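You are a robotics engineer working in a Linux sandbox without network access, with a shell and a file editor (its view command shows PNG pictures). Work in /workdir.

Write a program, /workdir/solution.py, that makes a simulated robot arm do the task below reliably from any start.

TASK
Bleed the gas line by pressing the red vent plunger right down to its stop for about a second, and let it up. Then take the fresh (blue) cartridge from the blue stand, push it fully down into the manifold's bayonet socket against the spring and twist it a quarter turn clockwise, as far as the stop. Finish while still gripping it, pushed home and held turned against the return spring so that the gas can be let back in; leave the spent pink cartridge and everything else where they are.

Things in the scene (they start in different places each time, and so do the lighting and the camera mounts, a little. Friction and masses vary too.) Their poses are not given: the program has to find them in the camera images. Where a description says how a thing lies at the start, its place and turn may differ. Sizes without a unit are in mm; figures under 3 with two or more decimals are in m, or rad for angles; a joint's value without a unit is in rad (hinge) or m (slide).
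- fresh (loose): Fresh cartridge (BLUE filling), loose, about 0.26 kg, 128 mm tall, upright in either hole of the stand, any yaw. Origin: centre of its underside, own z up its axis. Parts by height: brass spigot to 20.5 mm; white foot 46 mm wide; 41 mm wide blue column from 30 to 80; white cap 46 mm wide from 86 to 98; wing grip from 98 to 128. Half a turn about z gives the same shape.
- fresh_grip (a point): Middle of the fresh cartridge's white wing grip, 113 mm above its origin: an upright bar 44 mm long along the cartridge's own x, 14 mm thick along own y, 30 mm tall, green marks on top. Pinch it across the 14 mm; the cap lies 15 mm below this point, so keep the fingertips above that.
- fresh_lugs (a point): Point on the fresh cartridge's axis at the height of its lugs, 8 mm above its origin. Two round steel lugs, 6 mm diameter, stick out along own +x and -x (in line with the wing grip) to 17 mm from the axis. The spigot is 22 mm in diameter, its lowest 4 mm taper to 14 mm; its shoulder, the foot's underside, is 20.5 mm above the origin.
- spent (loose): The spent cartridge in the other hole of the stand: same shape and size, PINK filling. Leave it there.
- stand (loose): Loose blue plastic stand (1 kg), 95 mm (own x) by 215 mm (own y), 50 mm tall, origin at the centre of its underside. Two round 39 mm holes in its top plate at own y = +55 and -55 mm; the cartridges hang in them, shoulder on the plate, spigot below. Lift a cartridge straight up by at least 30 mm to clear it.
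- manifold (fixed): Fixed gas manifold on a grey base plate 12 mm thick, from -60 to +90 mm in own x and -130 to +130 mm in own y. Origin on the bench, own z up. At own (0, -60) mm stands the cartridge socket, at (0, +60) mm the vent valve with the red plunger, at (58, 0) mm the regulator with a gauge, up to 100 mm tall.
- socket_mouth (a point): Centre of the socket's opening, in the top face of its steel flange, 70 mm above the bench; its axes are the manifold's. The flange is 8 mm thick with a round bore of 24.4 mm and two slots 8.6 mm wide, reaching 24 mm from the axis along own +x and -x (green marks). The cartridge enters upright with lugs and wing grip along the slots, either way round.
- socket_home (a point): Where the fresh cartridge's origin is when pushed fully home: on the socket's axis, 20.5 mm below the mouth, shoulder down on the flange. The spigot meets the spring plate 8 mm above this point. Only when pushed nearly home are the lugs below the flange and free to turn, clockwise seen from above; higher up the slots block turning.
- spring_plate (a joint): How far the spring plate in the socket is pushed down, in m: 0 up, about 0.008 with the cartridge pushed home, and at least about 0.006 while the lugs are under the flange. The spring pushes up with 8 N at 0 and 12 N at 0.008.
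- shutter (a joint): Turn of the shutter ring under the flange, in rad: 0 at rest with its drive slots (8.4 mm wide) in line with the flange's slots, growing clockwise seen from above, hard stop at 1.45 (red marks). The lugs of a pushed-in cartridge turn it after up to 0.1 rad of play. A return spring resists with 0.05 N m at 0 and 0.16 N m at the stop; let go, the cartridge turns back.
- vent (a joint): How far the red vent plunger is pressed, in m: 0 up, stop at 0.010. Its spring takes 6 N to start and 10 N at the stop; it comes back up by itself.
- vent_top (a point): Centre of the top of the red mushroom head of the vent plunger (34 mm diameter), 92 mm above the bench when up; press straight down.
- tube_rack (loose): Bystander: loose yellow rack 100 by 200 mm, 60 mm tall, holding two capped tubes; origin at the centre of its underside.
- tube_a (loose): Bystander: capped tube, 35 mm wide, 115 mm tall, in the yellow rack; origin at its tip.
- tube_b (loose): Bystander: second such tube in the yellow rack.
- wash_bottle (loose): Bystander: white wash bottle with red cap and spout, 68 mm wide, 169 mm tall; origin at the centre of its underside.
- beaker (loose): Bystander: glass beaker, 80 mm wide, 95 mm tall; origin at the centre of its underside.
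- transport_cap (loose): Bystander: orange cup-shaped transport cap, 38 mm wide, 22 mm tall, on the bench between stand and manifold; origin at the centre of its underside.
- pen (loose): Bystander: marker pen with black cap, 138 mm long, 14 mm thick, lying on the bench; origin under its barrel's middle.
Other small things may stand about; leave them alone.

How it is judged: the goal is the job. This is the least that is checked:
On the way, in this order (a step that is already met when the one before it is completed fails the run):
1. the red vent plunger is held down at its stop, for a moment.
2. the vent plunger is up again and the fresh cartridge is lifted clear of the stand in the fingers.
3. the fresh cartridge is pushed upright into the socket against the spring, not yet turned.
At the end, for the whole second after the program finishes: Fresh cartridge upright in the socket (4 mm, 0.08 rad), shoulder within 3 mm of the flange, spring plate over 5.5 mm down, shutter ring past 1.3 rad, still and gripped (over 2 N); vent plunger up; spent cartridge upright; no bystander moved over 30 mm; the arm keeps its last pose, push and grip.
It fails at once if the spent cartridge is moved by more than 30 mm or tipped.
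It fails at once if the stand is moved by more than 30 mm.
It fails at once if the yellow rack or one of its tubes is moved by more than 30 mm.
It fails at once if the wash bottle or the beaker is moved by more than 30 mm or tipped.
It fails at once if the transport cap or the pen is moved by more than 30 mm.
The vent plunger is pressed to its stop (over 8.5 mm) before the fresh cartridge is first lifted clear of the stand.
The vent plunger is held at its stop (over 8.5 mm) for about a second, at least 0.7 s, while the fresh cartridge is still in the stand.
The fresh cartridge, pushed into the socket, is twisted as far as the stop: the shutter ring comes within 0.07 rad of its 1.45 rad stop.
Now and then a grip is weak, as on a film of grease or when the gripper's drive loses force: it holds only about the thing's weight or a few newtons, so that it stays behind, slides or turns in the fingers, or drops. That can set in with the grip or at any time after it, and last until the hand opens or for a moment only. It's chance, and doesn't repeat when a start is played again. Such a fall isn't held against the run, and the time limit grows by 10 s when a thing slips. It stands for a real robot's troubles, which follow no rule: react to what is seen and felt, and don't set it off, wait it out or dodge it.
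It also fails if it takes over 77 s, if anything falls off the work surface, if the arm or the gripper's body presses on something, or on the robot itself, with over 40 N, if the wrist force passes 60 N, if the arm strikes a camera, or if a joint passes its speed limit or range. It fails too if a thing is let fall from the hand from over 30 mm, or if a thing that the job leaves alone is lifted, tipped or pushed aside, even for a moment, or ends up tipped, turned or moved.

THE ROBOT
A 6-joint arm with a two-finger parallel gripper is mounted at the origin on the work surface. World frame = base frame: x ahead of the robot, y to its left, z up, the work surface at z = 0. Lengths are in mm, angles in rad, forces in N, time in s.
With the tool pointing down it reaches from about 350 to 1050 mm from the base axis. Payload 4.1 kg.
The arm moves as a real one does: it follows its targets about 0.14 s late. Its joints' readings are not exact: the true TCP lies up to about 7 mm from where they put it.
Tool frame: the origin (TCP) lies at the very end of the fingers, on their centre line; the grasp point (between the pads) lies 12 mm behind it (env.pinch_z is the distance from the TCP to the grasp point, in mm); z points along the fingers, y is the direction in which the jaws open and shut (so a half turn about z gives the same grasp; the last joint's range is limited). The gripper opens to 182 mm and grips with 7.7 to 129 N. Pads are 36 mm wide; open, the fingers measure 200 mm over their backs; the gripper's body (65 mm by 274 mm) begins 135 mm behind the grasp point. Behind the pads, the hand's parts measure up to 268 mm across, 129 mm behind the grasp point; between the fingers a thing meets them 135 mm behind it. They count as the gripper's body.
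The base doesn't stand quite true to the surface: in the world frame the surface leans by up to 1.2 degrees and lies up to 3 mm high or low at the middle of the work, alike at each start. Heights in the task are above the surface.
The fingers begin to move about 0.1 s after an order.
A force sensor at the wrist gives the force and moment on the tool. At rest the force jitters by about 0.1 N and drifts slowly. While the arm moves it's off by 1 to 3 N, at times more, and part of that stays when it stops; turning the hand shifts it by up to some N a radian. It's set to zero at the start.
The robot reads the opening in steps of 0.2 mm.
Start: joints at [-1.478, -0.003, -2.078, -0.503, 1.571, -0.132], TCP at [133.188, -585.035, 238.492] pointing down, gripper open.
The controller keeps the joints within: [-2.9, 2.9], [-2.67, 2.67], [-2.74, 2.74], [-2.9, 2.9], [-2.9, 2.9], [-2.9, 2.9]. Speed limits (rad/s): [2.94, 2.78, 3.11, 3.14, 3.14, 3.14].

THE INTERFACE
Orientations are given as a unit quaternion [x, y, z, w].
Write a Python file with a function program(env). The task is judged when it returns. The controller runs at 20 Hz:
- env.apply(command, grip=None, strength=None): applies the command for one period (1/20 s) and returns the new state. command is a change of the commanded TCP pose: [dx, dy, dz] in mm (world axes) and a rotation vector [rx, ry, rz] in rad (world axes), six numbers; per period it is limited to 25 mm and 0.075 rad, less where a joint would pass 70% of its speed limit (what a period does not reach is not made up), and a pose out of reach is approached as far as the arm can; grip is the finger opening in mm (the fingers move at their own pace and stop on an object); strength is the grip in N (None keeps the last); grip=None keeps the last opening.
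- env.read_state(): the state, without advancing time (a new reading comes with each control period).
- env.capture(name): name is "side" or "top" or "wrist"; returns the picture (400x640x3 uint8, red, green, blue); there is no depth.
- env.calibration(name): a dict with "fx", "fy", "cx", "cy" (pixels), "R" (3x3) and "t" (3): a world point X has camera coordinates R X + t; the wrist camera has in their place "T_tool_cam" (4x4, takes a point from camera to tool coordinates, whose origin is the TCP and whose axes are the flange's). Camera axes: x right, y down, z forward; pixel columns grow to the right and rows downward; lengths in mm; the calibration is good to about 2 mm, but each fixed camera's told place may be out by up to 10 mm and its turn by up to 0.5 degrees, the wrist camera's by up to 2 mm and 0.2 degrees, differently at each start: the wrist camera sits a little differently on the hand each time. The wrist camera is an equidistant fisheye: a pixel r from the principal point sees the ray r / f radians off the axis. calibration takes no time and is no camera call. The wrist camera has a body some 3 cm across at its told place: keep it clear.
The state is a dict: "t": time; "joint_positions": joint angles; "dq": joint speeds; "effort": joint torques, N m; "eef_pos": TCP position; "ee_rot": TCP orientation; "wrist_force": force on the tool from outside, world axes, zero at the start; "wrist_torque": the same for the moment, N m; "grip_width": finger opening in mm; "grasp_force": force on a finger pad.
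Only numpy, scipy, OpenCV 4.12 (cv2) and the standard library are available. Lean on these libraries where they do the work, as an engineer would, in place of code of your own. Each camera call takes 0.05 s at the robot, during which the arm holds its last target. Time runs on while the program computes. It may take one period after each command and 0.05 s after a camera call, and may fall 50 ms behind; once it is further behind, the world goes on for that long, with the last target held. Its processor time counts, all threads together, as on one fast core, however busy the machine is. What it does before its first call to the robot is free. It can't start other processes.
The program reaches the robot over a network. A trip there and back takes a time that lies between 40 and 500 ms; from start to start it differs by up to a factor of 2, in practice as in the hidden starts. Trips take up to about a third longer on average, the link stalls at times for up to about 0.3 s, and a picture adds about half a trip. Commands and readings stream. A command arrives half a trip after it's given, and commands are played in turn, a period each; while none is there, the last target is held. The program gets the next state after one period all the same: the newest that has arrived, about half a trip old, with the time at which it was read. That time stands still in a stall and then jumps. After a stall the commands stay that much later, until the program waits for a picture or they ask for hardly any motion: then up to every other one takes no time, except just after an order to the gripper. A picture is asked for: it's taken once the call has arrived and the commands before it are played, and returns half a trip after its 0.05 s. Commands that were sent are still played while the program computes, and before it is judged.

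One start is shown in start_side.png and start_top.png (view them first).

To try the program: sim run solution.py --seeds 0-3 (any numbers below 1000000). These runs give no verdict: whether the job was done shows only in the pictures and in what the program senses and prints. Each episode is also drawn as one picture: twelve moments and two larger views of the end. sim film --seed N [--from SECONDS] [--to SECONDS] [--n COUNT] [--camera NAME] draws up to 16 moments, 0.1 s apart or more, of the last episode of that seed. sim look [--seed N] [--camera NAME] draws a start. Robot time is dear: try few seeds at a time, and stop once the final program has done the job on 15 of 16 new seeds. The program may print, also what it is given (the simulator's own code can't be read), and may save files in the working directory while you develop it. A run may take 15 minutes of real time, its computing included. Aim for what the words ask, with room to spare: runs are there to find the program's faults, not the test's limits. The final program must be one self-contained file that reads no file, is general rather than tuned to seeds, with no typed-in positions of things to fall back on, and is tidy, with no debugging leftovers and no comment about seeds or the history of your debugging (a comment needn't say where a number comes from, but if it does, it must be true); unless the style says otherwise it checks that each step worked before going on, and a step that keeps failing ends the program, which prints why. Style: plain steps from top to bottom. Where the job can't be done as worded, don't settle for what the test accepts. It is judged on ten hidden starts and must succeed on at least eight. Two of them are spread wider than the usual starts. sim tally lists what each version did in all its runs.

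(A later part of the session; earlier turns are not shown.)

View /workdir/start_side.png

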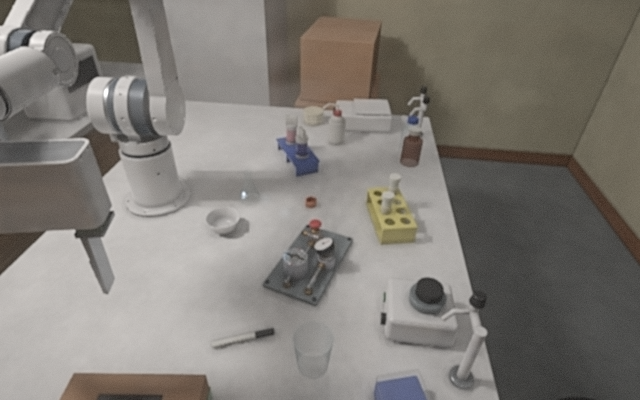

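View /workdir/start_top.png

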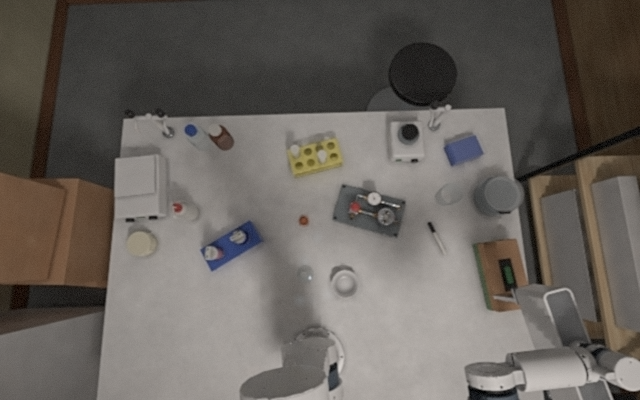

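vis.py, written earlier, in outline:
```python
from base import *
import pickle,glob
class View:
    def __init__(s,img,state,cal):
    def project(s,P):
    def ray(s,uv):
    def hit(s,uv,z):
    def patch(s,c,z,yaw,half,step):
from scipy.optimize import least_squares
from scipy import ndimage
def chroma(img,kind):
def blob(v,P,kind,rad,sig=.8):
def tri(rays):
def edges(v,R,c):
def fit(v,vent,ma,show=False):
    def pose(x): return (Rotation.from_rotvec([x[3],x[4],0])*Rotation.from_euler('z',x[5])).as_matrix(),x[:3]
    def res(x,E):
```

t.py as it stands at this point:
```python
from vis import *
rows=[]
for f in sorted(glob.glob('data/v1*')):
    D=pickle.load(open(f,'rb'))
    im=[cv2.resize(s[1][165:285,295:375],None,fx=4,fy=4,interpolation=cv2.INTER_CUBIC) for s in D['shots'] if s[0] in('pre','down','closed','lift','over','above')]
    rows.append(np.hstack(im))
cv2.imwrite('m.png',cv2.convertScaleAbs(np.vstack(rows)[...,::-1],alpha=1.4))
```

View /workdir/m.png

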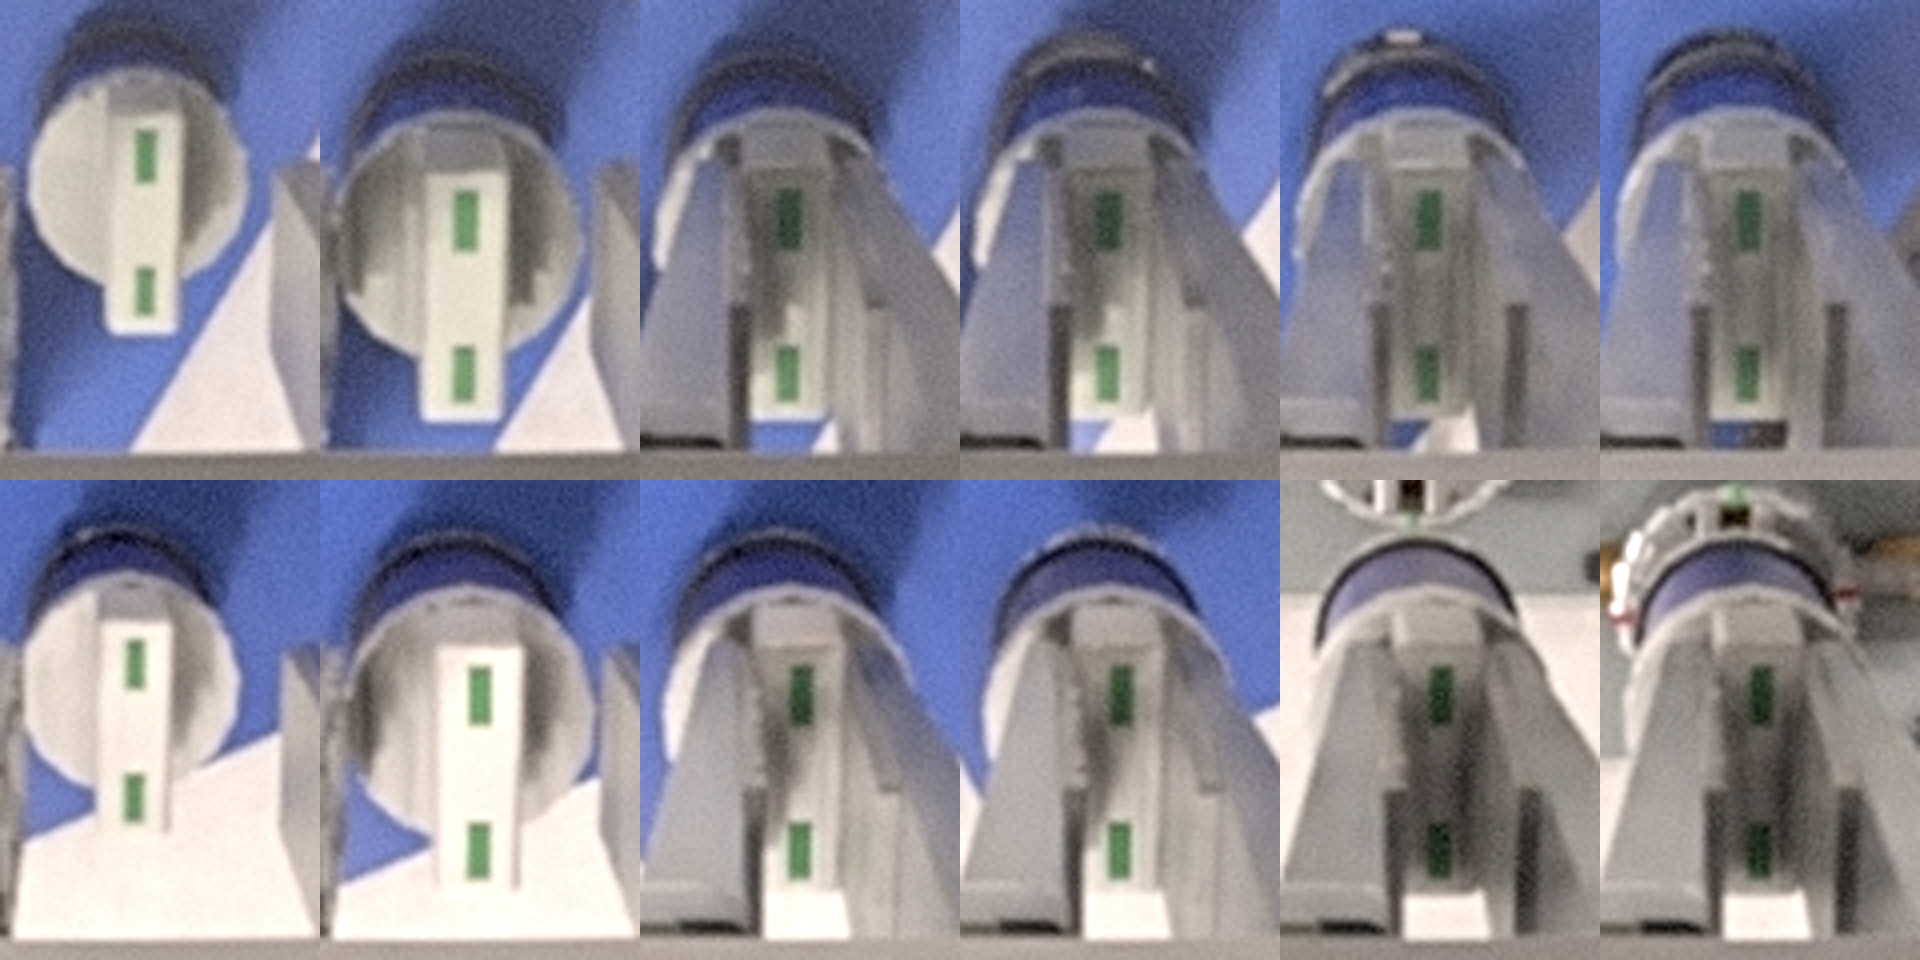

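```bash
cd /workdir; cat > t.py <<'E'
from vis import *
np.set_printoptions(precision=2,suppress=True,linewidth=200)
for f in sorted(glob.glob('data/v1*')):
    D=pickle.load(open(f,'rb'))
    for p,y,s in D['log'][:3]: print(s['t'],p,s['eef_pos'],s['ee_rot']*1000)
    for tag,im,st,p,y in D['shots']:
        if tag not in('down','closed','lift','over','above','in'): continue
        v=View(im,st,D['cal']); R=Rotation.from_quat(st['ee_rot']).as_matrix(); tcp=st['eef_pos']
        r,g,b=np.moveaxis(cv2.GaussianBlur(im.astype(np.float32),(0,0),.8),-1,0)
        G=(g-np.maximum(r,b))/((r+g+b)/3+15); B=(b-np.maximum(r,g))
        def samp(M,Pt):
            uv=v.project(tcp+Pt@R.T).astype(np.float32); sh=uv.shape[:-1]; uv=uv.reshape(-1,sh[-1],2)
            return cv2.remap(M,uv[...,0],uv[...,1],cv2.INTER_LINEAR).reshape(sh)
        gx=np.arange(-9,9.1,.25); X,Y=np.meshgrid(gx,gx); out=[]
        for sx in(13,-13):
            m=samp(G,np.dstack([X+sx,Y,X*0-25])); bg=np.median(m); w=np.clip((m-bg)/(m.max()-bg)-.35,0,.3)
            out.append([(w*X).sum()/w.sum()+sx,(w*Y).sum()/w.sum(),m.max()-bg])
        out=np.array(out)
        a=np.radians(np.arange(-60,50,5))[:,None,None]; gx=np.arange(-6,6.1,.25); X,Y=np.meshgrid(gx,gx)
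        ring=lambda rr: samp(B,np.stack([X+rr*np.cos(a),Y+rr*np.sin(a),X*0*a+73],-1)).mean(0)
        sc=ring(19.5)-ring(21.5); k=np.unravel_index(sc.argmax(),sc.shape)
        print(tag,'marks',out.mean(0),(out[0,0]-out[1,0]).round(2),'foot',X[k],Y[k],sc.max().round(1))
E
python3 t.py
```

```text
0.1833 [ 134.41 -583.92  238.08] [ 133.14 -584.55  237.76] [ 781.64 -623.73   -0.5    -0.52]
0.2417 [ 138.18 -582.01  239.04] [ 133.15 -584.56  237.76] [ 781.65 -623.72   -0.5    -0.52]
0.275 [ 144.32 -578.89  240.59] [ 133.14 -584.55  237.76] [ 781.64 -623.72   -0.5    -0.52]
down marks [-0.11 -1.76  0.29] 25.78 foot -1.25 -1.5 8.4
closed marks [ 0.15 -1.22  0.23] 25.75 foot -1.0 -1.0 8.4
lift marks [ 0.12 -1.24  0.23] 25.76 foot 0.0 -0.75 9.2
over marks [ 0.14 -1.23  0.22] 25.99 foot 0.0 -1.0 11.5
above marks [ 0.04 -1.24  0.22] 25.9 foot 0.5 -0.5 11.2
in marks [ 0.07 -1.2   0.23] 25.85 foot -0.25 -1.5 11.3
0.275 [ 134.42 -583.91  238.09] [ 133.15 -584.56  237.77] [ 781.64 -623.72   -0.49   -0.52]
0.325 [ 138.18 -582.01  239.04] [ 133.15 -584.55  237.76] [ 781.65 -623.72   -0.5    -0.53]
0.3667 [ 144.33 -578.89  240.59] [ 133.14 -584.55  237.76] [ 781.64 -623.72   -0.5    -0.52]
down marks [0.63 0.55 0.33] 25.9 foot -0.25 0.25 10.2
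closed marks [0.72 0.71 0.33] 25.87 foot 0.0 0.75 10.4
lift marks [0.69 0.7  0.34] 25.84 foot 0.0 1.0 7.4
over marks [0.68 0.74 0.31] 25.86 foot 1.5 0.25 7.9
above marks [0.6  0.71 0.32] 26.06 foot 1.5 0.25 11.0
in marks [0.37 0.57 0.31] 26.14 foot -1.0 1.0 9.1
```

```bash
cd /workdir; cat > solution.py <<'E'
"""Bleed the gas line, then fit the fresh cartridge into the manifold's bayonet socket.

The top camera finds the stand and the manifold roughly, the wrist camera measures them
by their coloured marks, and every contact is made slowly against the force sensor.
Units: mm, rad, N, s. The hand always points down; "yaw" is the heading of its x axis,
which is the side the wrist camera sits on.
"""
from collections import deque, namedtuple

import cv2
import numpy as np
from scipy import ndimage
from scipy.spatial.transform import Rotation

DT = 0.05
UP = np.array([0.0, 0.0, 1.0])

# Manifold, in its own axes, from the centre of the socket's mouth.
MOUTH_HEIGHT = 70.0
SOCKET_MARKS = [("green", (28.0, 0.0, 0.0)), ("green", (-28.0, 0.0, 0.0)),
                ("red", (3.4, -27.8, 0.0)), ("red", (-3.4, 27.8, 0.0))]
VENT_RIM = np.array([0.0, 120.0, 15.5])     # centre of the red head's outline
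VENT_TOP = np.array([0.0, 120.0, 22.0])
VENT_STROKE = 10.0
SPRING_STROKE = 8.0
STOP_ANGLE = 1.45

# Cartridge, in its own axes, from its origin.
SHOULDER = 20.5
WING_TOP = 128.0
WING_MARK = 13.0                            # the green marks lie at +-this along the wing
WING_THICKNESS = 14.0
FINGERTIPS = 103.0                          # where the TCP goes: 5 mm above the cap

# Stand.
STAND_HEIGHT = 50.0
HOLE_PITCH = 110.0

GRIP_FORCE = 50.0
OPEN = 70.0                                 # the fingers clear the cartridge's cap
CARRY_HEIGHT = 285.0                        # the spigot passes above everything on the bench

Pose = namedtuple("Pose", "pos yaw")


class Failure(Exception):
    """A step did not work and the job cannot go on."""


def wrap(angle, period=2 * np.pi):
    return (angle + period / 2) % period - period / 2


def heading(vector):
    return np.arctan2(vector[1], vector[0])


def turned(points, yaw):
    """Points (..., 3) turned about the vertical."""
    return np.asarray(points, float) @ Rotation.from_euler("z", yaw).as_matrix().T


def at_height(point, z):
    return np.array([point[0], point[1], z])


def level_grid(reach, step):
    """A horizontal square of offsets, shaped (rows, columns, 3)."""
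    x, y = np.meshgrid(*[np.arange(-reach, reach + step / 2, step)] * 2)
    return np.dstack([x, y, np.zeros_like(x)])


# ---------------------------------------------------------------------------- seeing

class Picture:
    """A camera picture whose colours can be looked up at world points."""

    def __init__(self, env, name):
        image = env.capture(name)
        cal = env.calibration(name)
        self.focal = np.array([cal["fx"], cal["fy"]])
        self.centre = np.array([cal["cx"], cal["cy"]])
        self.fisheye = name == "wrist"
        if self.fisheye:
            state = env.read_state()
            self.tcp = np.array(state["eef_pos"])
            self.tool = Rotation.from_quat(state["ee_rot"]).as_matrix()
            self.axes = self.tool @ cal["T_tool_cam"][:3, :3]
            self.eye = self.tcp + self.tool @ cal["T_tool_cam"][:3, 3]
        else:
            self.axes = cal["R"].T
            self.eye = -cal["R"].T @ cal["t"]
        r, g, b = cv2.split(cv2.GaussianBlur(image.astype(np.float32), (0, 0), 0.8))
        light = (r + g + b) / 3 + 15        # dividing by it takes out the shading
        self.maps = {"light": np.log(light),
                     "red": (r - g - np.abs(g - b)) / light,
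                     "green": (g - np.maximum(r, b)) / light,
                     "blue": (b - np.maximum(r, g)) / light}

    def sample(self, colour, points):
        ray = (points - self.eye) @ self.axes
        side = np.hypot(ray[..., 0], ray[..., 1]) + 1e-9
        scale = np.arctan2(side, ray[..., 2]) / side if self.fisheye else 1 / ray[..., 2]
        pixels = (self.centre + self.focal * ray[..., :2] * scale[..., None]).astype(np.float32)
        values = cv2.remap(self.maps[colour], pixels.reshape(-1, points.shape[-2], 2), None,
                           cv2.INTER_LINEAR, borderMode=cv2.BORDER_REPLICATE)
        return values.reshape(points.shape[:-1])

    def spot(self, colour, near, reach):
        """Centre of the coloured spot in the level plane through `near`, or None."""
        points = near + level_grid(reach, reach / 24)
        value = self.sample(colour, points)
        value -= np.percentile(value, 40)
        if value.max() < 0.06:
            return None
        weight = np.clip(value / value.max() - 0.35, 0, 0.3)
        labels, _ = ndimage.label(weight)
        weight *= labels == labels.flat[value.argmax()]
        return np.average(points.reshape(-1, 3), axis=0, weights=weight.ravel())

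    def match(self, marks, near, reach, yaws):
        """The level pose near `near` at which all (colour, offset) marks show best."""
        points = near + level_grid(reach, 1.5)
        scores = np.array([sum(np.sqrt(self.sample(colour, points + turned(offset, yaw)).clip(0, 0.3))
                               for colour, offset in marks) for yaw in yaws])
        k, row, column = np.unravel_index(scores.argmax(), scores.shape)
        return Pose(points[row, column], yaws[k])

    def rescaled(self, point, scale):
        """A point moved along its line of sight."""
        return self.eye + scale * (point - self.eye)


def outline_contrast(picture, colour, pose, low, high):
    """How much more of a colour lies just inside a rectangle than just outside it."""
    def outline(grow):
        (x0, y0), (x1, y1) = np.subtract(low, grow), np.add(high, grow)
        corners = np.array([[x0, y0, 0], [x1, y0, 0], [x1, y1, 0], [x0, y1, 0]])
        points = np.linspace(corners, np.roll(corners, 1, axis=0), 14, endpoint=False)
        return picture.sample(colour, pose.pos + turned(points, pose.yaw))
    return np.clip(outline(-8) - outline(8), -0.3, 0.3).mean()


def patches(picture, colour, height, smallest, largest):
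    """Points (n, 3) of each patch of a colour in the work area whose area is in range."""
    step = 3.0
    points = np.array([600.0, 0.0, height]) + level_grid(650, step)
    labels, count = ndimage.label(picture.sample(colour, points) > 0.15)
    areas = np.bincount(labels.ravel()) * step ** 2
    return [points[labels == k] for k in range(1, count + 1) if smallest < areas[k] < largest]


def see_stand(top):
    """The blue patch that is most like the stand's top plate."""
    found = []
    for patch in patches(top, "blue", STAND_HEIGHT, 6000, 40000):
        centre, size, degrees = cv2.minAreaRect(patch[:, :2].astype(np.float32))
        yaw = np.radians(degrees) + (np.pi / 2 if size[0] > size[1] else 0)
        misfit = abs(min(size) - 95) + abs(max(size) - 215)
        found.append((misfit, Pose(at_height(centre, STAND_HEIGHT), yaw)))
    misfit, stand = min(found, key=lambda item: item[0], default=(np.inf, None))
    return stand if misfit < 70 else None


def see_manifold(top):
    """The socket's rough pose, from the red head that has the dark base plate around it."""
    found = []
    for patch in patches(top, "red", MOUTH_HEIGHT + VENT_RIM[2], 200, 2500):
        for yaw in np.radians(np.arange(-180, 180, 3)):
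            mouth = patch.mean(axis=0) - turned(VENT_RIM, yaw)
            plate = Pose(at_height(mouth, 12), yaw)
            found.append((outline_contrast(top, "light", plate, (-60, -70), (90, 190)), Pose(mouth, yaw)))
    contrast, socket = min(found, key=lambda item: item[0], default=(0, None))
    return socket if contrast < -0.08 else None


def see_socket(picture, guess, reach):
    """The socket's pose from its four marks and the red head, or None."""
    rough = picture.match(SOCKET_MARKS + [("red", VENT_RIM)], guess.pos, reach,
                          guess.yaw + np.radians(np.arange(-9, 10, 1.5)))
    vent = picture.spot("red", rough.pos + turned(VENT_RIM, rough.yaw), 36)
    marks = [(picture.spot(colour, rough.pos + turned(offset, rough.yaw), 7), offset)
             for colour, offset in SOCKET_MARKS]
    marks = [(seen, offset) for seen, offset in marks if seen is not None]
    if vent is None or len(marks) < 3:
        return None
    yaw = rough.yaw
    for _ in range(3):
        centres = np.array([seen - turned(offset, yaw) for seen, offset in marks])
        mouth = centres.mean(axis=0)
        yaw = heading(vent - mouth) - np.pi / 2
    scale = VENT_RIM[1] / np.linalg.norm((vent - mouth)[:2])
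    if np.abs(centres - mouth).max() > 2 or abs(scale - 1) > 0.06:
        return None
    return Pose(picture.rescaled(mouth, scale), yaw)


def see_wing(picture, near, reach):
    """The pose of a wing grip's top from its two green marks, or None."""
    marks = [("green", (side * WING_MARK, 0, 0)) for side in (1, -1)]
    rough = picture.match(marks, near, reach, np.radians(np.arange(0, 180, 7.5)))
    ends = [picture.spot(colour, rough.pos + turned(offset, rough.yaw), 10) for colour, offset in marks]
    if any(end is None for end in ends) or abs(np.linalg.norm(ends[0] - ends[1]) - 2 * WING_MARK) > 3:
        return None
    return Pose((ends[0] + ends[1]) / 2, heading(ends[0] - ends[1]))


def column_blueness(picture, wing):
    """Blue minus red on the side of a cartridge's column that faces the camera."""
    facing = heading(picture.eye - wing.pos)
    points = np.array([[wing.pos + turned((20.5, 0, z - WING_TOP), facing + a)
                        for z in (42, 50, 58)] for a in (-0.4, 0, 0.4)])
    return np.mean(picture.sample("blue", points) - picture.sample("red", points))


# ---------------------------------------------------------------------------- moving

class Arm:
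    """Keeps the commanded pose and moves it smoothly."""

    def __init__(self, env):
        self.env = env
        self.state = env.read_state()
        self.forces = deque([self.state["wrist_force"]], maxlen=4)
        self.backlog = 0
        self.take_measured_pose()

    def take_measured_pose(self):
        self.pos = self.tcp
        self.rot = Rotation.from_quat(self.state["ee_rot"])
        self.yaw = self.hand_yaw(near=self.state["joint_positions"][0] - self.state["joint_positions"][5])

    @property
    def tcp(self):
        return np.array(self.state["eef_pos"])

    @property
    def force(self):
        """Wrist force, averaged over the last few readings."""
        return np.mean(self.forces, axis=0)

    def hand_yaw(self, near):
        return near + wrap(heading(Rotation.from_quat(self.state["ee_rot"]).apply([1, 0, 0])) - near)

    def step(self, pos, yaw, grip=None):
        rot = Rotation.from_euler("xz", [np.pi, yaw])
        before = self.state["t"]
        self.state = self.env.apply(np.r_[pos - self.pos, (rot * self.rot.inv()).as_rotvec()],
                                    grip=grip, strength=GRIP_FORCE)
        self.pos, self.rot, self.yaw = np.array(pos), rot, yaw
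        self.forces.append(self.state["wrist_force"])
        self.backlog = self.backlog + 2 if self.state["t"] == before else max(self.backlog - 1, 0)

    def creep(self, shift=0.0, turn=0.0):
        """One step of a felt move; it pauses while a stalled link leaves the readings behind."""
        go = self.backlog <= 2
        self.step(self.pos + go * shift, self.yaw + go * turn)

    def wait(self, seconds, grip=None):
        for _ in range(round(seconds / DT)):
            self.step(self.pos, self.yaw, grip)

    def settle(self, seconds, grip=None):
        """Hold still until the readings have run on for that long."""
        until = self.state["t"] + seconds
        self.step(self.pos, self.yaw, grip)
        while self.state["t"] < until:
            self.step(self.pos, self.yaw)

    def move(self, pos, yaw=None, speed=420.0, grip=None):
        """Go to a pose, swinging round the base rather than cutting across it."""
        start, goal = [np.array([np.hypot(p[0], p[1]), heading(p), p[2], y])
                       for p, y in ((self.pos, self.yaw), (pos, self.yaw if yaw is None else yaw))]
        out, swing, rise, turn = goal - start
        length = np.linalg.norm([out, swing * max(start[0], goal[0]), rise])
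        seconds = max(np.pi / 2 * max(length / speed, abs(turn) / 1.4, abs(turn - swing) / 1.9),
                      np.sqrt(length / 240), 0.2)
        count = int(np.ceil(seconds / DT))
        for share in 0.5 - 0.5 * np.cos(np.pi * np.arange(1, count + 1) / count):
            radius, azimuth, z, hand = start + share * (goal - start)
            self.step(turned((radius, 0, z), azimuth), hand, grip)

    def look(self):
        self.wait(0.35)
        picture = Picture(self.env, "wrist")
        self.state = self.env.read_state()
        if np.linalg.norm(self.tcp - self.pos) > 8:      # the controller cut a move short
            self.take_measured_pose()
        return picture

    def open_to(self, width):
        self.settle(0.2, grip=width)
        for _ in range(30):
            if self.state["grip_width"] > width - 3:
                return
            self.wait(DT)
        raise Failure("the fingers do not open")

    def grips_wing(self):
        return abs(self.state["grip_width"] - WING_THICKNESS) < 1.5 and self.state["grasp_force"] > GRIP_FORCE / 2

    def is_empty(self):
        return self.state["grip_width"] < WING_THICKNESS / 2

    def press(self, clear_above, floor, limit):
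        """Go straight down until something pushes back with `limit` N or the TCP is at `floor`.

        It is one unbroken descent, because a joint that reverses sticks for some
        millimetres and takes the TCP off its line. Returns the TCP's height at the first
        touch (None without one) and the force sensor's zero.
        """
        speed = 0.0
        while self.pos[2] > clear_above + 2:
            speed = min(speed + 15, 70, 4 * (self.pos[2] - clear_above))
            self.creep(-UP * speed * DT)
        zero, touch = self.force[2], None
        while self.pos[2] > floor:
            push = self.state["wrist_force"][2] - zero
            if touch is None and push > 3.5:
                touch = self.tcp[2]
            if push > limit:
                break
            self.creep(-UP * (2.5 if push > 3.5 else 7.0) * DT)
        return touch, zero

    def press_to_stop(self, clear_above, floor, limit):
        """Press a spring down until the force jumps. Returns (touch height, zero, at a stop)."""
        touch, zero = self.press(clear_above, floor, limit)
        for _ in range(20):
            self.settle(0.4)
            if self.force[2] - zero > limit + 1.5 or self.pos[2] <= floor:
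                break
            self.step(self.pos - 0.5 * UP, self.yaw)
        return touch, zero, self.force[2] - zero > limit


def hand_yaw_along(direction, place, prefer, twist=0.0):
    """The yaw along a line, either way round, that keeps the last joint in range."""
    yaws = [direction + k * np.pi for k in range(-3, 4)]
    last_joint = heading(place) - 0.15 - np.array(yaws)
    usable = (last_joint > -2.7) & (last_joint + twist < 2.75)
    return min((yaw for yaw, ok in zip(yaws, usable) if ok), key=lambda yaw: abs(yaw - prefer))


def within_reach(pos):
    """A viewing place, moved outward if it lies too near the base."""
    outward = max(1.0, 380 / np.hypot(pos[0], pos[1]))
    return pos * [outward, outward, 1]


def retry(tries, why, attempt):
    """The first result of attempt(number) that is not None."""
    for number in range(tries):
        result = attempt(number)
        if result is not None:
            return result
    raise Failure(why)


# ---------------------------------------------------------------------------- the steps

def survey(env):
    """Rough poses of the stand and the socket."""
    def attempt(_):
        top = Picture(env, "top")
        stand, socket = see_stand(top), see_manifold(top)
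        return (stand, socket) if stand and socket else None
    return retry(3, "the top camera does not show both the stand and the manifold", attempt)


def measure_socket(arm, rough, yaw):
    def attempt(number):
        place = rough.pos + turned((-45 - 10 * number, 0, 0), yaw) + turned((0, 50, 80), rough.yaw)
        arm.move(within_reach(place), yaw)
        return see_socket(arm.look(), rough, 40)

    arm.move(within_reach(at_height(rough.pos + turned((-45, 0, 0), yaw), 240)), yaw, grip=0)
    return retry(3, "the socket's marks cannot be seen", attempt)


def bleed(arm, socket):
    """Hold the plunger at its stop with the shut fingers. Returns its top's height by touch."""
    top = socket.pos + turned(VENT_TOP, socket.yaw)

    def attempt(_):
        arm.move(top + 35 * UP)
        touch, zero, stopped = arm.press_to_stop(top[2] + 4, top[2] - VENT_STROKE - 10, limit=13)
        bottom = arm.tcp[2]
        held = stopped and touch is not None and touch - bottom > VENT_STROKE - 1.5
        if held:
            arm.settle(0.7)
            held = arm.force[2] - zero > 12
        arm.move(arm.pos + 30 * UP, speed=80)
        return bottom + VENT_STROKE if held else None
    return retry(2, "the vent plunger does not go down to its stop", attempt)


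def find_fresh(arm, stand, bench):
    """The pose of the top of the blue cartridge's wing grip."""
    yaw = hand_yaw_along(stand.yaw, stand.pos, prefer=arm.yaw)
    wing_height = bench + STAND_HEIGHT - SHOULDER + WING_TOP

    def attempt(number):
        arm.move(at_height(stand.pos + turned((10, 0, 0), yaw), wing_height + 55 + 20 * number), yaw, grip=165)
        picture = arm.look()
        wings = [see_wing(picture, at_height(stand.pos + turned((0, side * HOLE_PITCH / 2, 0), yaw), wing_height), 36)
                 for side in (1, -1)]
        if None in wings:
            return None
        scale = HOLE_PITCH / np.linalg.norm(wings[0].pos - wings[1].pos)
        wings = [Pose(picture.rescaled(wing.pos, scale), wing.yaw) for wing in wings]
        blueness = [column_blueness(picture, wing) for wing in wings]
        if abs(scale - 1) > 0.06 or abs(blueness[0] - blueness[1]) < 0.15:
            return None
        return wings[int(np.argmax(blueness))]

    arm.move(at_height(arm.pos, wing_height + 55))
    return retry(3, "the fresh cartridge cannot be told in the stand", attempt)


def wing_in_hand(picture):
    """The held wing's pose in the tool frame, or None if it is not between the fingers."""
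    wing = see_wing(picture, picture.tcp + (WING_TOP - FINGERTIPS) * UP, 9)
    if wing is None:
        return None
    return Pose((wing.pos - picture.tcp) @ picture.tool, wrap(wing.yaw - heading(picture.tool[:, 0]), np.pi))


def grip_wing(arm, wing, prefer, for_lifting):
    """Measure a standing cartridge from just above it and pinch its wing. Returns the wing's pose."""
    def attempt(_):
        arm.move(wing.pos + 15 * UP, hand_yaw_along(wing.yaw, wing.pos, prefer), grip=OPEN)
        return see_wing(arm.look(), wing.pos, 15)

    wing = retry(2, "the fresh cartridge does not stand where it was", attempt)
    yaw = arm.yaw + wrap(wing.yaw - arm.yaw, np.pi)
    pinch = wing.pos - (WING_TOP - FINGERTIPS) * UP
    if abs(yaw - arm.yaw) > 0.2 or np.linalg.norm((pinch - arm.pos)[:2]) > 5:
        arm.move(at_height(pinch, arm.pos[2]), yaw)
    if for_lifting:
        # Arriving from below takes up the joints' friction, so that the lift starts straight.
        arm.move(pinch - 12 * UP, yaw, speed=130)
        arm.move(pinch, speed=22)
    else:
        arm.move(pinch, yaw, speed=70)
    arm.settle(0.25)
    arm.settle(0.6, grip=0)
    return wing


def lift_clear(arm, shift, zero):
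    """Lift the cartridge out of its hole. False if a lug hooks under the stand's plate."""
    start = arm.pos
    while arm.pos[2] < start[2] + 15:
        if arm.state["wrist_force"][2] - zero < -7:
            return False
        arm.creep(10 * DT * (UP + (shift / 3 if arm.pos[2] < start[2] + 3 else 0)))
    arm.move(arm.pos + 25 * UP, speed=60)
    return True


def take_fresh(arm, wing, prefer):
    """Take the cartridge out of the stand, gripping afresh if it hooks or slips."""
    hole = None
    nudges = [0.0, 2.0, -2.0]
    for _ in range(4):
        wing = grip_wing(arm, wing, prefer, for_lifting=True)
        hole = wing.pos if hole is None else hole
        pinch, along = arm.pos, turned((1, 0, 0), arm.yaw)
        gripped = wing_in_hand(arm.look())
        if gripped and arm.grips_wing():
            if lift_clear(arm, along * (along @ (hole - wing.pos) + nudges[0]), arm.free_force):
                lifted = wing_in_hand(arm.look())
                if lifted and arm.grips_wing() and np.linalg.norm(lifted.pos - gripped.pos) < 0.7:
                    return lifted
                print("The cartridge slipped in the fingers; gripping it again.")
            else:
                print("A lug hooked under the stand's plate; gripping again.")
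                nudges = nudges[1:] + nudges[:1]
            if not arm.is_empty():
                arm.press(pinch[2] + 22, pinch[2], limit=6)
        arm.open_to(OPEN)
        arm.move(at_height(arm.pos, max(arm.pos[2], wing.pos[2] + 15)))
    raise Failure("the fresh cartridge cannot be lifted out of the stand")


def push_home(arm, socket):
    """Push the held cartridge down to its stop. Returns how much deeper than expected the hand got."""
    home = socket.pos[2] - SHOULDER + FINGERTIPS
    touch, arm.seated_zero, stopped = arm.press_to_stop(min(home + SHOULDER + 2, arm.pos[2]), home - 14, limit=17)
    return home - arm.tcp[2]


def insert(arm, socket, yaw):
    """Line the spigot and lugs up with the socket and push it in."""
    above = socket.pos[2] + FINGERTIPS + 38

    arm.move(at_height(arm.pos, CARRY_HEIGHT))
    view = within_reach(at_height(socket.pos + turned((-48, 0, 0), yaw), above))
    arm.move(at_height(view, CARRY_HEIGHT), yaw)
    for _ in range(3):
        arm.move(view, yaw)
        picture = arm.look()
        if arm.is_empty():
            raise Failure("the cartridge fell out of the fingers")
        seen, held = see_socket(picture, socket, 9), wing_in_hand(picture)
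        if seen and held:
            socket = Pose(at_height(seen.pos, socket.pos[2]), seen.yaw)
            yaw += wrap(socket.yaw - held.yaw - yaw, np.pi)
            arm.move(at_height(socket.pos - picture.tool @ held.pos, above), yaw)
            deeper = push_home(arm, socket)
            if deeper > -3.5:
                return socket, deeper
            print("The cartridge caught on the flange; lining it up again.")
            arm.move(at_height(arm.pos, above), speed=60)
    raise Failure("the cartridge does not go into the socket")


def twist(arm):
    """Turn clockwise until the torque jumps. True if that was at the shutter's stop."""
    start = arm.yaw
    zero = arm.state["wrist_torque"][2]
    running = deque([0.0], maxlen=8)
    while start - arm.yaw < STOP_ANGLE + 0.3 and arm.grips_wing():
        torque = arm.state["wrist_torque"][2] - zero
        near_stop = start - arm.yaw > STOP_ANGLE
        if not near_stop:
            running.append(torque)
        if torque > (np.mean(running) + 0.3 if near_stop else 0.9):
            arm.settle(0.4)
            return start - arm.hand_yaw(near=arm.yaw) > STOP_ANGLE
        arm.creep(turn=-(0.12 if near_stop else 0.6) * DT)
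    return False


def lock(arm, socket, deeper):
    """Twist to the stop; after a slip, let the spring up, grip afresh and push and twist again."""
    for _ in range(3):
        entry = Pose(arm.pos, arm.yaw)
        if abs(deeper) < 3.5 and twist(arm):
            held = wing_in_hand(arm.look())
            if held and abs(held.yaw) < 0.06 and arm.grips_wing() and arm.force[2] - arm.seated_zero > 12:
                return
        print("The cartridge is not held home and turned; gripping it again.")
        arm.move(entry.pos, entry.yaw)
        arm.settle(0.3)
        arm.move(at_height(entry.pos, arm.tcp[2] + SPRING_STROKE + 1), speed=20)
        arm.settle(0.3)
        arm.open_to(OPEN)
        wing = Pose(socket.pos + (WING_TOP - SHOULDER + SPRING_STROKE) * UP, entry.yaw)
        arm.move(at_height(arm.pos, wing.pos[2] + 15))
        grip_wing(arm, wing, entry.yaw, for_lifting=False)
        arm.move(at_height(entry.pos, arm.pos[2]), entry.yaw)
        deeper = push_home(arm, socket)
    raise Failure("the cartridge cannot be held turned to the stop")


def program(env):
    arm = Arm(env)
    try:
        stand, socket = survey(env)
        yaw = hand_yaw_along(socket.yaw, socket.pos, prefer=heading(socket.pos), twist=STOP_ANGLE + 0.2)
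        socket = measure_socket(arm, socket, yaw)

        mouth_height = bleed(arm, socket) - VENT_TOP[2]
        socket = Pose(at_height(socket.pos, mouth_height), socket.yaw)

        wing = find_fresh(arm, stand, bench=mouth_height - MOUTH_HEIGHT)
        take_fresh(arm, wing, prefer=yaw)

        socket, deeper = insert(arm, socket, yaw)
        lock(arm, socket, deeper)
        print("Done: the fresh cartridge is held pushed home and turned to the stop.")
    except Failure as why:
        print(f"Stopped: {why}.")
E
python3 - <<'E'
s=open('/workdir/solution.py').read()
s=s.replace("    arm.settle(0.25)\n    arm.settle(0.6, grip=0)","    arm.settle(0.25)\n    arm.free_force = arm.force[2]\n    arm.settle(0.6, grip=0)")
open('/workdir/solution.py','w').write(s)
E
cat > tail.py <<'E'

# ---- development logging
import pickle, time, os
_program = program
def _fmt(x):
    if isinstance(x, Pose): return "Pose(%s, %.3f)" % (np.round(x.pos, 2), x.yaw)
    if isinstance(x, tuple): return "(" + ", ".join(_fmt(y) for y in x) + ")"
    if isinstance(x, (float, np.floating)): return "%.2f" % x
    return str(x)
class _Env:
    def __init__(s, env): s.e = env; s.log = []; s.shots = []; s.ev = []
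    def apply(s, c, grip=None, strength=None):
        st = s.e.apply(c, grip=grip, strength=strength); s.log.append((np.array(c), grip, st)); return st
    def capture(s, n):
        im = s.e.capture(n); s.shots.append((n, im, s.e.read_state(), s.e.calibration(n))); return im
    def __getattr__(s, n): return getattr(s.e, n)
def program(env):
    E = _Env(env); g = globals()
    def trace(owner, name):
        f = owner[name] if isinstance(owner, dict) else getattr(owner, name)
        def w(*a, **k):
            i = len(E.log); r = f(*a, **k); st = env.read_state(); E.ev.append((name, i, len(E.log), _fmt(r)))
            print("%5.1f %s -> %s" % (st["t"], name, _fmt(r)), *(("F", np.round(st["wrist_force"], 1), "z %.1f Tz %.2f w %.1f" % (st["eef_pos"][2], st["wrist_torque"][2], st["grip_width"])) if len(E.log) > i else ()))
            return r
        owner.__setitem__(name, w) if isinstance(owner, dict) else setattr(owner, name, w)
    for n in "survey see_socket bleed column_blueness find_fresh grip_wing wing_in_hand lift_clear push_home twist see_lying see_standing pick_up set_in_hole".split():
        if n in g: trace(g, n)
    trace(Arm, "press_to_stop")
    if "_inject" in g: _inject(E)
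    try: _program(E)
    finally:
        name = "data/r_%d.pkl" % (time.time() * 1000); print(name)
        pickle.dump(dict(log=E.log, shots=E.shots, ev=E.ev), open(name, "wb"))
E
cat > t.py <<'E'
import solution as S,pickle,glob,numpy as np,time
np.set_printoptions(precision=2,suppress=True,linewidth=200)
class Fake:
    def __init__(s,im,st,cal): s.a=im,st,cal
    def capture(s,n): return s.a[0]
    def read_state(s): return s.a[1]
    def calibration(s,n): return s.a[2]
for f in sorted(glob.glob('data/probe*')):
    d=pickle.load(open(f,'rb')); t=time.time(); top=S.Picture(Fake(d['top'],None,d['cal_top']),'top'); print(S.see_stand(top),S.see_manifold(top),time.time()-t)
for f in sorted(glob.glob('data/p2*')):
    D=pickle.load(open(f,'rb')); stand,sock=S.survey(Fake(D['top'],None,D['cal_top']))
    for tag,im,st,p,y in D['shots']:
        t=time.time(); P=S.Picture(Fake(im,st,D['cal']),'wrist')
        if tag=='m': print(S.see_socket(P,sock,40),time.time()-t)
        else:
            W=[S.see_wing(P,S.at_height(stand.pos+S.turned((0,s*55,0),stand.yaw),160),36) for s in(1,-1)]
            print(W,[round(S.column_blueness(P,w),2) for w in W if w],time.time()-t)
for f in sorted(glob.glob('data/v1*')):
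    D=pickle.load(open(f,'rb'))
    for tag,im,st,p,y in D['shots'][3:]: print(tag,S.wing_in_hand(S.Picture(Fake(im,st,D['cal']),'wrist')))
E
python3 t.py
```

```text
Pose(pos=array([544. , 143.5,  50. ]), yaw=np.float64(3.141592653589793)) Pose(pos=array([ 450.45, -270.81,   70.  ]), yaw=np.float64(0.05235987755982989)) 0.20054912567138672
Pose(pos=array([532.96, 335.04,  50.  ]), yaw=np.float64(1.1948353457053749)) Pose(pos=array([ 575.71, -349.38,   70.  ]), yaw=np.float64(0.3141592653589793)) 0.15156173706054688
Pose(pos=array([ 463.23, -207.76,   50.  ]), yaw=np.float64(1.9359978041853618)) Pose(pos=array([428.64,  46.87,  70.  ]), yaw=np.float64(-0.3665191429188092)) 0.15684151649475098
Pose(pos=array([ 623.47, -128.4 ,   50.  ]), yaw=np.float64(2.2896263819008333)) Pose(pos=array([578.78, 179.22,  70.  ]), yaw=np.float64(-0.3141592653589793)) 0.20742201805114746
Pose(pos=array([ 449.71, -268.17,   74.16]), yaw=np.float64(0.06154383423854615)) 0.03593254089355469
Pose(pos=array([ 450.58, -267.71,   73.09]), yaw=np.float64(0.060527260112933634)) 0.030811071395874023
Pose(pos=array([ 449.87, -268.07,   71.79]), yaw=np.float64(0.06302312587103032)) 0.032247066497802734
Pose(pos=array([ 450.12, -267.66,   71.91]), yaw=np.float64(0.062110884255831555)) 0.02959609031677246
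Pose(pos=array([ 448.89, -268.1 ,   71.53]), yaw=np.float64(0.061860925394561894)) 0.03343772888183594
[Pose(pos=array([550.63,  93.22, 160.  ]), yaw=np.float64(2.7008821459409)), Pose(pos=array([550.56, 205.  , 160.  ]), yaw=np.float64(1.7859850990129251))] [np.float32(0.33), np.float32(-0.21)] 0.03588151931762695
[Pose(pos=array([550.2 ,  92.73, 160.  ]), yaw=np.float64(2.7006408608282158)), Pose(pos=array([550.08, 204.76, 160.  ]), yaw=np.float64(1.7869985117453673))] [np.float32(1.12), np.float32(-0.09)] 0.03832530975341797
[Pose(pos=array([548.88,  93.77, 160.  ]), yaw=np.float64(2.7020224754962663)), Pose(pos=array([548.83, 205.23, 160.  ]), yaw=np.float64(1.7863365612177506))] [np.float32(0.53), np.float32(-0.35)] 0.03716635704040527
Pose(pos=array([573.36, 171.46,  75.04]), yaw=np.float64(-0.28055426636214587)) 0.02958536148071289
Pose(pos=array([572.99, 172.64,  75.7 ]), yaw=np.float64(-0.2825063316460845)) 0.029238224029541016
Pose(pos=array([573.11, 172.14,  75.09]), yaw=np.float64(-0.28309430421637427)) 0.028981924057006836
Pose(pos=array([573.13, 172.58,  74.38]), yaw=np.float64(-0.2794856240432626)) 0.029007434844970703
Pose(pos=array([572.77, 171.24,  74.43]), yaw=np.float64(-0.28284931221133736)) 0.03110194206237793
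[Pose(pos=array([ 574.27, -169.44,  160.  ]), yaw=np.float64(2.0762856692078113)), Pose(pos=array([657.95, -96.92, 160.  ]), yaw=np.float64(1.8610324436590182))] [np.float32(-0.36), np.float32(-0.06)] 0.03600931167602539
[Pose(pos=array([ 574.15, -168.69,  160.  ]), yaw=np.float64(2.0756230834653646)), Pose(pos=array([657.65, -96.01, 160.  ]), yaw=np.float64(1.8601620951767923))] [np.float32(-0.54), np.float32(-0.1)] 0.03447270393371582
[Pose(pos=array([ 573.85, -168.99,  160.  ]), yaw=np.float64(2.0795537049972572)), Pose(pos=array([657.2 , -96.69, 160.  ]), yaw=np.float64(1.8611384148103416))] [np.float32(-0.27), np.float32(1.48)] 0.034584999084472656
Pose(pos=array([ 582.53, -365.87,   74.37]), yaw=np.float64(0.3189397931062543)) 0.028258800506591797
Pose(pos=array([ 582.94, -365.43,   72.48]), yaw=np.float64(0.3158692761730033)) 0.02801370620727539
Pose(pos=array([ 582.41, -365.84,   71.59]), yaw=np.float64(0.31462411736112594)) 0.029642820358276367
Pose(pos=array([ 582.42, -365.36,   70.75]), yaw=np.float64(0.3129650757517304)) 0.027058124542236328
Pose(pos=array([ 582.13, -366.35,   73.33]), yaw=np.float64(0.31725688135684926)) 0.026894092559814453
[Pose(pos=array([490.2, 342.7, 160. ]), yaw=np.float64(2.0511449641470563)), Pose(pos=array([594.83, 303.03, 160.  ]), yaw=np.float64(0.1366956052932728))] [np.float32(-0.07), np.float32(0.41)] 0.03447270393371582
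[Pose(pos=array([490.87, 342.62, 160.  ]), yaw=np.float64(2.0503263688667963)), Pose(pos=array([596.29, 302.43, 160.  ]), yaw=np.float64(0.13509613600389656))] [np.float32(-0.04), np.float32(0.96)] 0.03396725654602051
[Pose(pos=array([489.  , 341.93, 160.  ]), yaw=np.float64(2.048155796418391)), Pose(pos=array([593.6 , 301.97, 160.  ]), yaw=np.float64(0.1293018566638039))] [np.float32(-0.18), np.float32(0.73)] 0.033577680587768555
down Pose(pos=array([ -0.12,  -1.76, -25.  ]), yaw=np.float64(0.0010466027041855508))
closed Pose(pos=array([  0.15,  -1.22, -25.  ]), yaw=np.float64(0.004558803162058922))
lift Pose(pos=array([  0.12,  -1.24, -25.  ]), yaw=np.float64(0.007751573773241649))
over Pose(pos=array([  0.14,  -1.23, -25.  ]), yaw=np.float64(0.004343408974038621))
above Pose(pos=array([  0.04,  -1.24, -25.  ]), yaw=np.float64(0.004748861731748155))
in Pose(pos=array([  0.07,  -1.2 , -25.  ]), yaw=np.float64(0.0002780341652357521))
down Pose(pos=array([  0.63,   0.55, -25.  ]), yaw=np.float64(0.005900688121244002))
closed Pose(pos=array([  0.72,   0.71, -25.  ]), yaw=np.float64(0.003391851456173711))
lift Pose(pos=array([  0.69,   0.7 , -25.  ]), yaw=np.float64(0.004172410325569587))
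over Pose(pos=array([  0.68,   0.74, -25.  ]), yaw=np.float64(0.002547464778719366))
above Pose(pos=array([  0.6 ,   0.71, -25.  ]), yaw=np.float64(0.0031360846886023808))
in Pose(pos=array([  0.38,   0.57, -25.  ]), yaw=np.float64(0.0006345927383373251))
end Pose(pos=array([  0.22,   0.5 , -25.01]), yaw=np.float64(0.013024169014306253))
```

```bash
cd /workdir; sed -i 's/arm.settle(0.7)/arm.settle(0.3)/' solution.py; cat solution.py tail.py > dev.py; time sim run dev.py --seeds 0-3
```

```text
seed 0: ran (44.98 s, 0.2 s of it while the program computed)
  peaks (forces smoothed over 0.04 s; joint_speed as a share of its limit): {'wrist_N': 38.57, 'joint_speed': 0.58}
  printed:
      0.3 survey -> (Pose([ 463.23 -207.76   50.  ], 1.936), Pose([428.64  46.87  70.  ], -0.367))
      5.1 see_socket -> Pose([426.28  41.17  75.23], -0.339)
     12.0 press_to_stop -> (95.91, -0.53, True) F [-26.3  -4.5  32.8] z 85.7 Tz 0.13 w 0.5
     12.9 bleed -> 95.74 F [-6.4 -2.  -0.8] z 97.6 Tz 0.04 w 0.5
     15.7 column_blueness -> 1.19
     15.7 column_blueness -> -0.27
     15.7 find_fresh -> Pose([ 508.54 -192.9   160.53], 1.048) F [-1.   0.1 -0.3] z 216.8 Tz 0.00 w 165.0
     21.2 grip_wing -> Pose([ 510.28 -192.84  160.53], 1.048) F [ -6.9 -10.5  -0. ] z 136.2 Tz 0.12 w 13.9
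     21.8 wing_in_hand -> Pose([  0.15   0.54 -25.  ], 0.007)
     24.4 lift_clear -> True F [ -6.6 -10.9  -2.8] z 165.0 Tz 0.12 w 13.9
     25.0 wing_in_hand -> Pose([  0.2    0.57 -25.  ], 0.007)
     28.4 see_socket -> Pose([426.61  40.21  75.92], -0.342)
     28.4 wing_in_hand -> Pose([  0.27   0.56 -25.  ], 0.002)
     39.2 press_to_stop -> (165.37, -3.47, True) F [-12.2  -2.6  22.5] z 150.7 Tz 0.05 w 13.9
     39.2 push_home -> 5.50 F [-12.2  -2.6  22.5] z 150.7 Tz 0.05 w 13.9
    The cartridge is not held home and turned; gripping it again.
    Stopped: the fresh cartridge does not stand where it was.
    data/r_1799224642990.pkl
seed 1: ran (40.83 s, 0.2 s of it while the program computed)
  peaks (forces smoothed over 0.04 s; joint_speed as a share of its limit): {'wrist_N': 31.88, 'joint_speed': 0.39}
  printed:
      0.3 survey -> (Pose([532.96 335.04  50.  ], 1.195), Pose([ 575.71 -349.38   70.  ], 0.314))
      3.4 see_socket -> Pose([ 582.45 -365.27   72.94], 0.317)
     10.4 press_to_stop -> (93.56, -0.17, True) F [-13.7  17.   26.9] z 83.4 Tz 0.17 w 0.5
     11.4 bleed -> 93.42 F [5.1 4.1 5.7] z 92.9 Tz 0.10 w 0.5
     15.0 column_blueness -> -0.11
     15.0 column_blueness -> 0.78
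     15.0 find_fresh -> Pose([593.9  303.76 166.27], 0.133) F [-2.8  8.   0.2] z 214.7 Tz 0.11 w 165.0
     19.3 grip_wing -> Pose([595.56 303.15 166.27], 0.131) F [ 1.3  6.1 -2.6] z 141.9 Tz 0.11 w 13.9
     19.9 wing_in_hand -> Pose([ -0.96  -1.18 -25.  ], 0.004)
     22.0 lift_clear -> True F [ 1.6  6.  -2.6] z 175.0 Tz 0.10 w 13.9
     22.6 wing_in_hand -> Pose([ -0.96  -1.18 -25.  ], 0.002)
     27.2 see_socket -> Pose([ 581.85 -366.09   70.88], 0.315)
     27.2 wing_in_hand -> Pose([ -0.9   -1.15 -25.  ], -0.001)
     34.6 press_to_stop -> (164.57, -2.99, True) F [-5.4 12.1 19.9] z 156.8 Tz 0.11 w 13.9
     34.6 push_home -> -2.92 F [-5.4 12.1 19.9] z 156.8 Tz 0.11 w 13.9
     38.7 twist -> True F [-9.9  5.3 15. ] z 156.6 Tz 0.92 w 13.9
     39.4 wing_in_hand -> Pose([ -0.96  -1.23 -25.  ], 0.008)
    Done: the fresh cartridge is held pushed home and turned to the stop.
    data/r_1799224603996.pkl
seed 2: ran (40.39 s, 0.17 s of it while the program computed)
  peaks (forces smoothed over 0.04 s; joint_speed as a share of its limit): {'wrist_N': 25.59, 'joint_speed': 0.41}
  printed:
      0.3 survey -> (Pose([ 623.47 -128.4    50.  ], 2.290), Pose([578.78 179.22  70.  ], -0.314))
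      5.4 see_socket -> Pose([573.18 172.47  75.24], -0.283)
     12.1 press_to_stop -> (98.51, -0.68, True) F [-13.8  -2.9  21.3] z 88.4 Tz 0.03 w 0.5
     13.1 bleed -> 98.40 F [4.2 2.3 5.3] z 98.8 Tz -0.00 w 0.5
     16.0 column_blueness -> 1.06
     16.0 column_blueness -> -0.34
     16.0 find_fresh -> Pose([657.36 -96.94 161.29], 1.862) F [0.3 1.  0.2] z 219.7 Tz -0.01 w 165.0
     19.6 grip_wing -> Pose([658.01 -94.87 161.29], 1.864) F [-0.2  0.5 -0.9] z 136.9 Tz 0.00 w 13.9
     20.1 wing_in_hand -> Pose([  0.32   0.69 -25.  ], 0.005)
     22.3 lift_clear -> True F [ 0.2  0.2 -2.3] z 171.4 Tz -0.00 w 13.9
     22.8 wing_in_hand -> Pose([  0.33   0.69 -25.  ], 0.005)
     25.9 see_socket -> Pose([573.67 171.49  74.07], -0.283)
     25.9 wing_in_hand -> Pose([  0.24   0.69 -25.  ], 0.002)
     34.3 press_to_stop -> (175.03, -3.07, True) F [-10.9   6.8  17. ] z 158.8 Tz -0.02 w 13.9
     34.3 push_home -> 0.14 F [-10.9   6.8  17. ] z 158.8 Tz -0.02 w 13.9
     38.5 twist -> True F [-9.5  4.5 14.8] z 158.8 Tz 0.71 w 13.9
     39.0 wing_in_hand -> Pose([  0.29   0.63 -25.  ], 0.005)
    Done: the fresh cartridge is held pushed home and turned to the stop.
    data/r_1799224602728.pkl
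seed 3: ran (37.24 s, 0.18 s of it while the program computed)
  peaks (forces smoothed over 0.04 s; joint_speed as a share of its limit): {'wrist_N': 43.02, 'joint_speed': 0.38}
  printed:
      0.2 survey -> (Pose([544.  143.5  50. ], 3.142), Pose([ 450.45 -270.81   70.  ], 0.052))
      3.2 see_socket -> Pose([ 450.28 -267.97   73.14], 0.062)
     10.4 press_to_stop -> (93.42, -0.38, True) F [-21.7  11.5  36.5] z 83.1 Tz 0.08 w 0.5
     11.3 bleed -> 93.11 F [-2.   0.2 -0.5] z 95.0 Tz -0.00 w 0.5
     13.8 column_blueness -> -0.41
     13.8 column_blueness -> 0.89
     13.8 find_fresh -> Pose([550.52  94.24 164.62], 2.701) F [-1.8 -0.4 -0.1] z 214.3 Tz -0.01 w 165.0
     17.4 grip_wing -> Pose([549.57  92.65 164.62], 2.703) F [-1.4 -0.2 -3.3] z 140.2 Tz -0.01 w 13.9
     17.9 wing_in_hand -> Pose([ -0.34   0.25 -25.  ], 0.005)
     20.1 lift_clear -> True F [-1.3 -0.2 -3.6] z 175.1 Tz -0.00 w 13.9
     20.6 wing_in_hand -> Pose([ -0.32   0.23 -25.  ], 0.006)
     24.1 see_socket -> Pose([ 449.62 -268.42   72.15], 0.064)
     24.1 wing_in_hand -> Pose([ -0.29   0.17 -25.  ], 0.008)
     31.3 press_to_stop -> (164.74, -3.43, True) F [-7.6  6.  22.2] z 156.9 Tz -0.00 w 13.9
     31.3 push_home -> -3.32 F [-7.6  6.  22.2] z 156.9 Tz -0.00 w 13.9
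     35.3 twist -> True F [-13.2   4.3  25.2] z 156.8 Tz 0.94 w 13.9
     35.8 wing_in_hand -> Pose([-2.4e-01  2.0e-02 -2.5e+01], 0.010)
    Done: the fresh cartridge is held pushed home and turned to the stop.
    data/r_1799224589735.pkl
seed 0 drawn, picture: /workdir/pics/film_13_0.png
seed 1 drawn, picture: /workdir/pics/film_13_1.png
seed 2 drawn, picture: /workdir/pics/film_13_2.png
seed 3 drawn, picture: /workdir/pics/film_13_3.png
4 run

real	2m55.516s
user	0m0.060s
sys	0m0.008s
```

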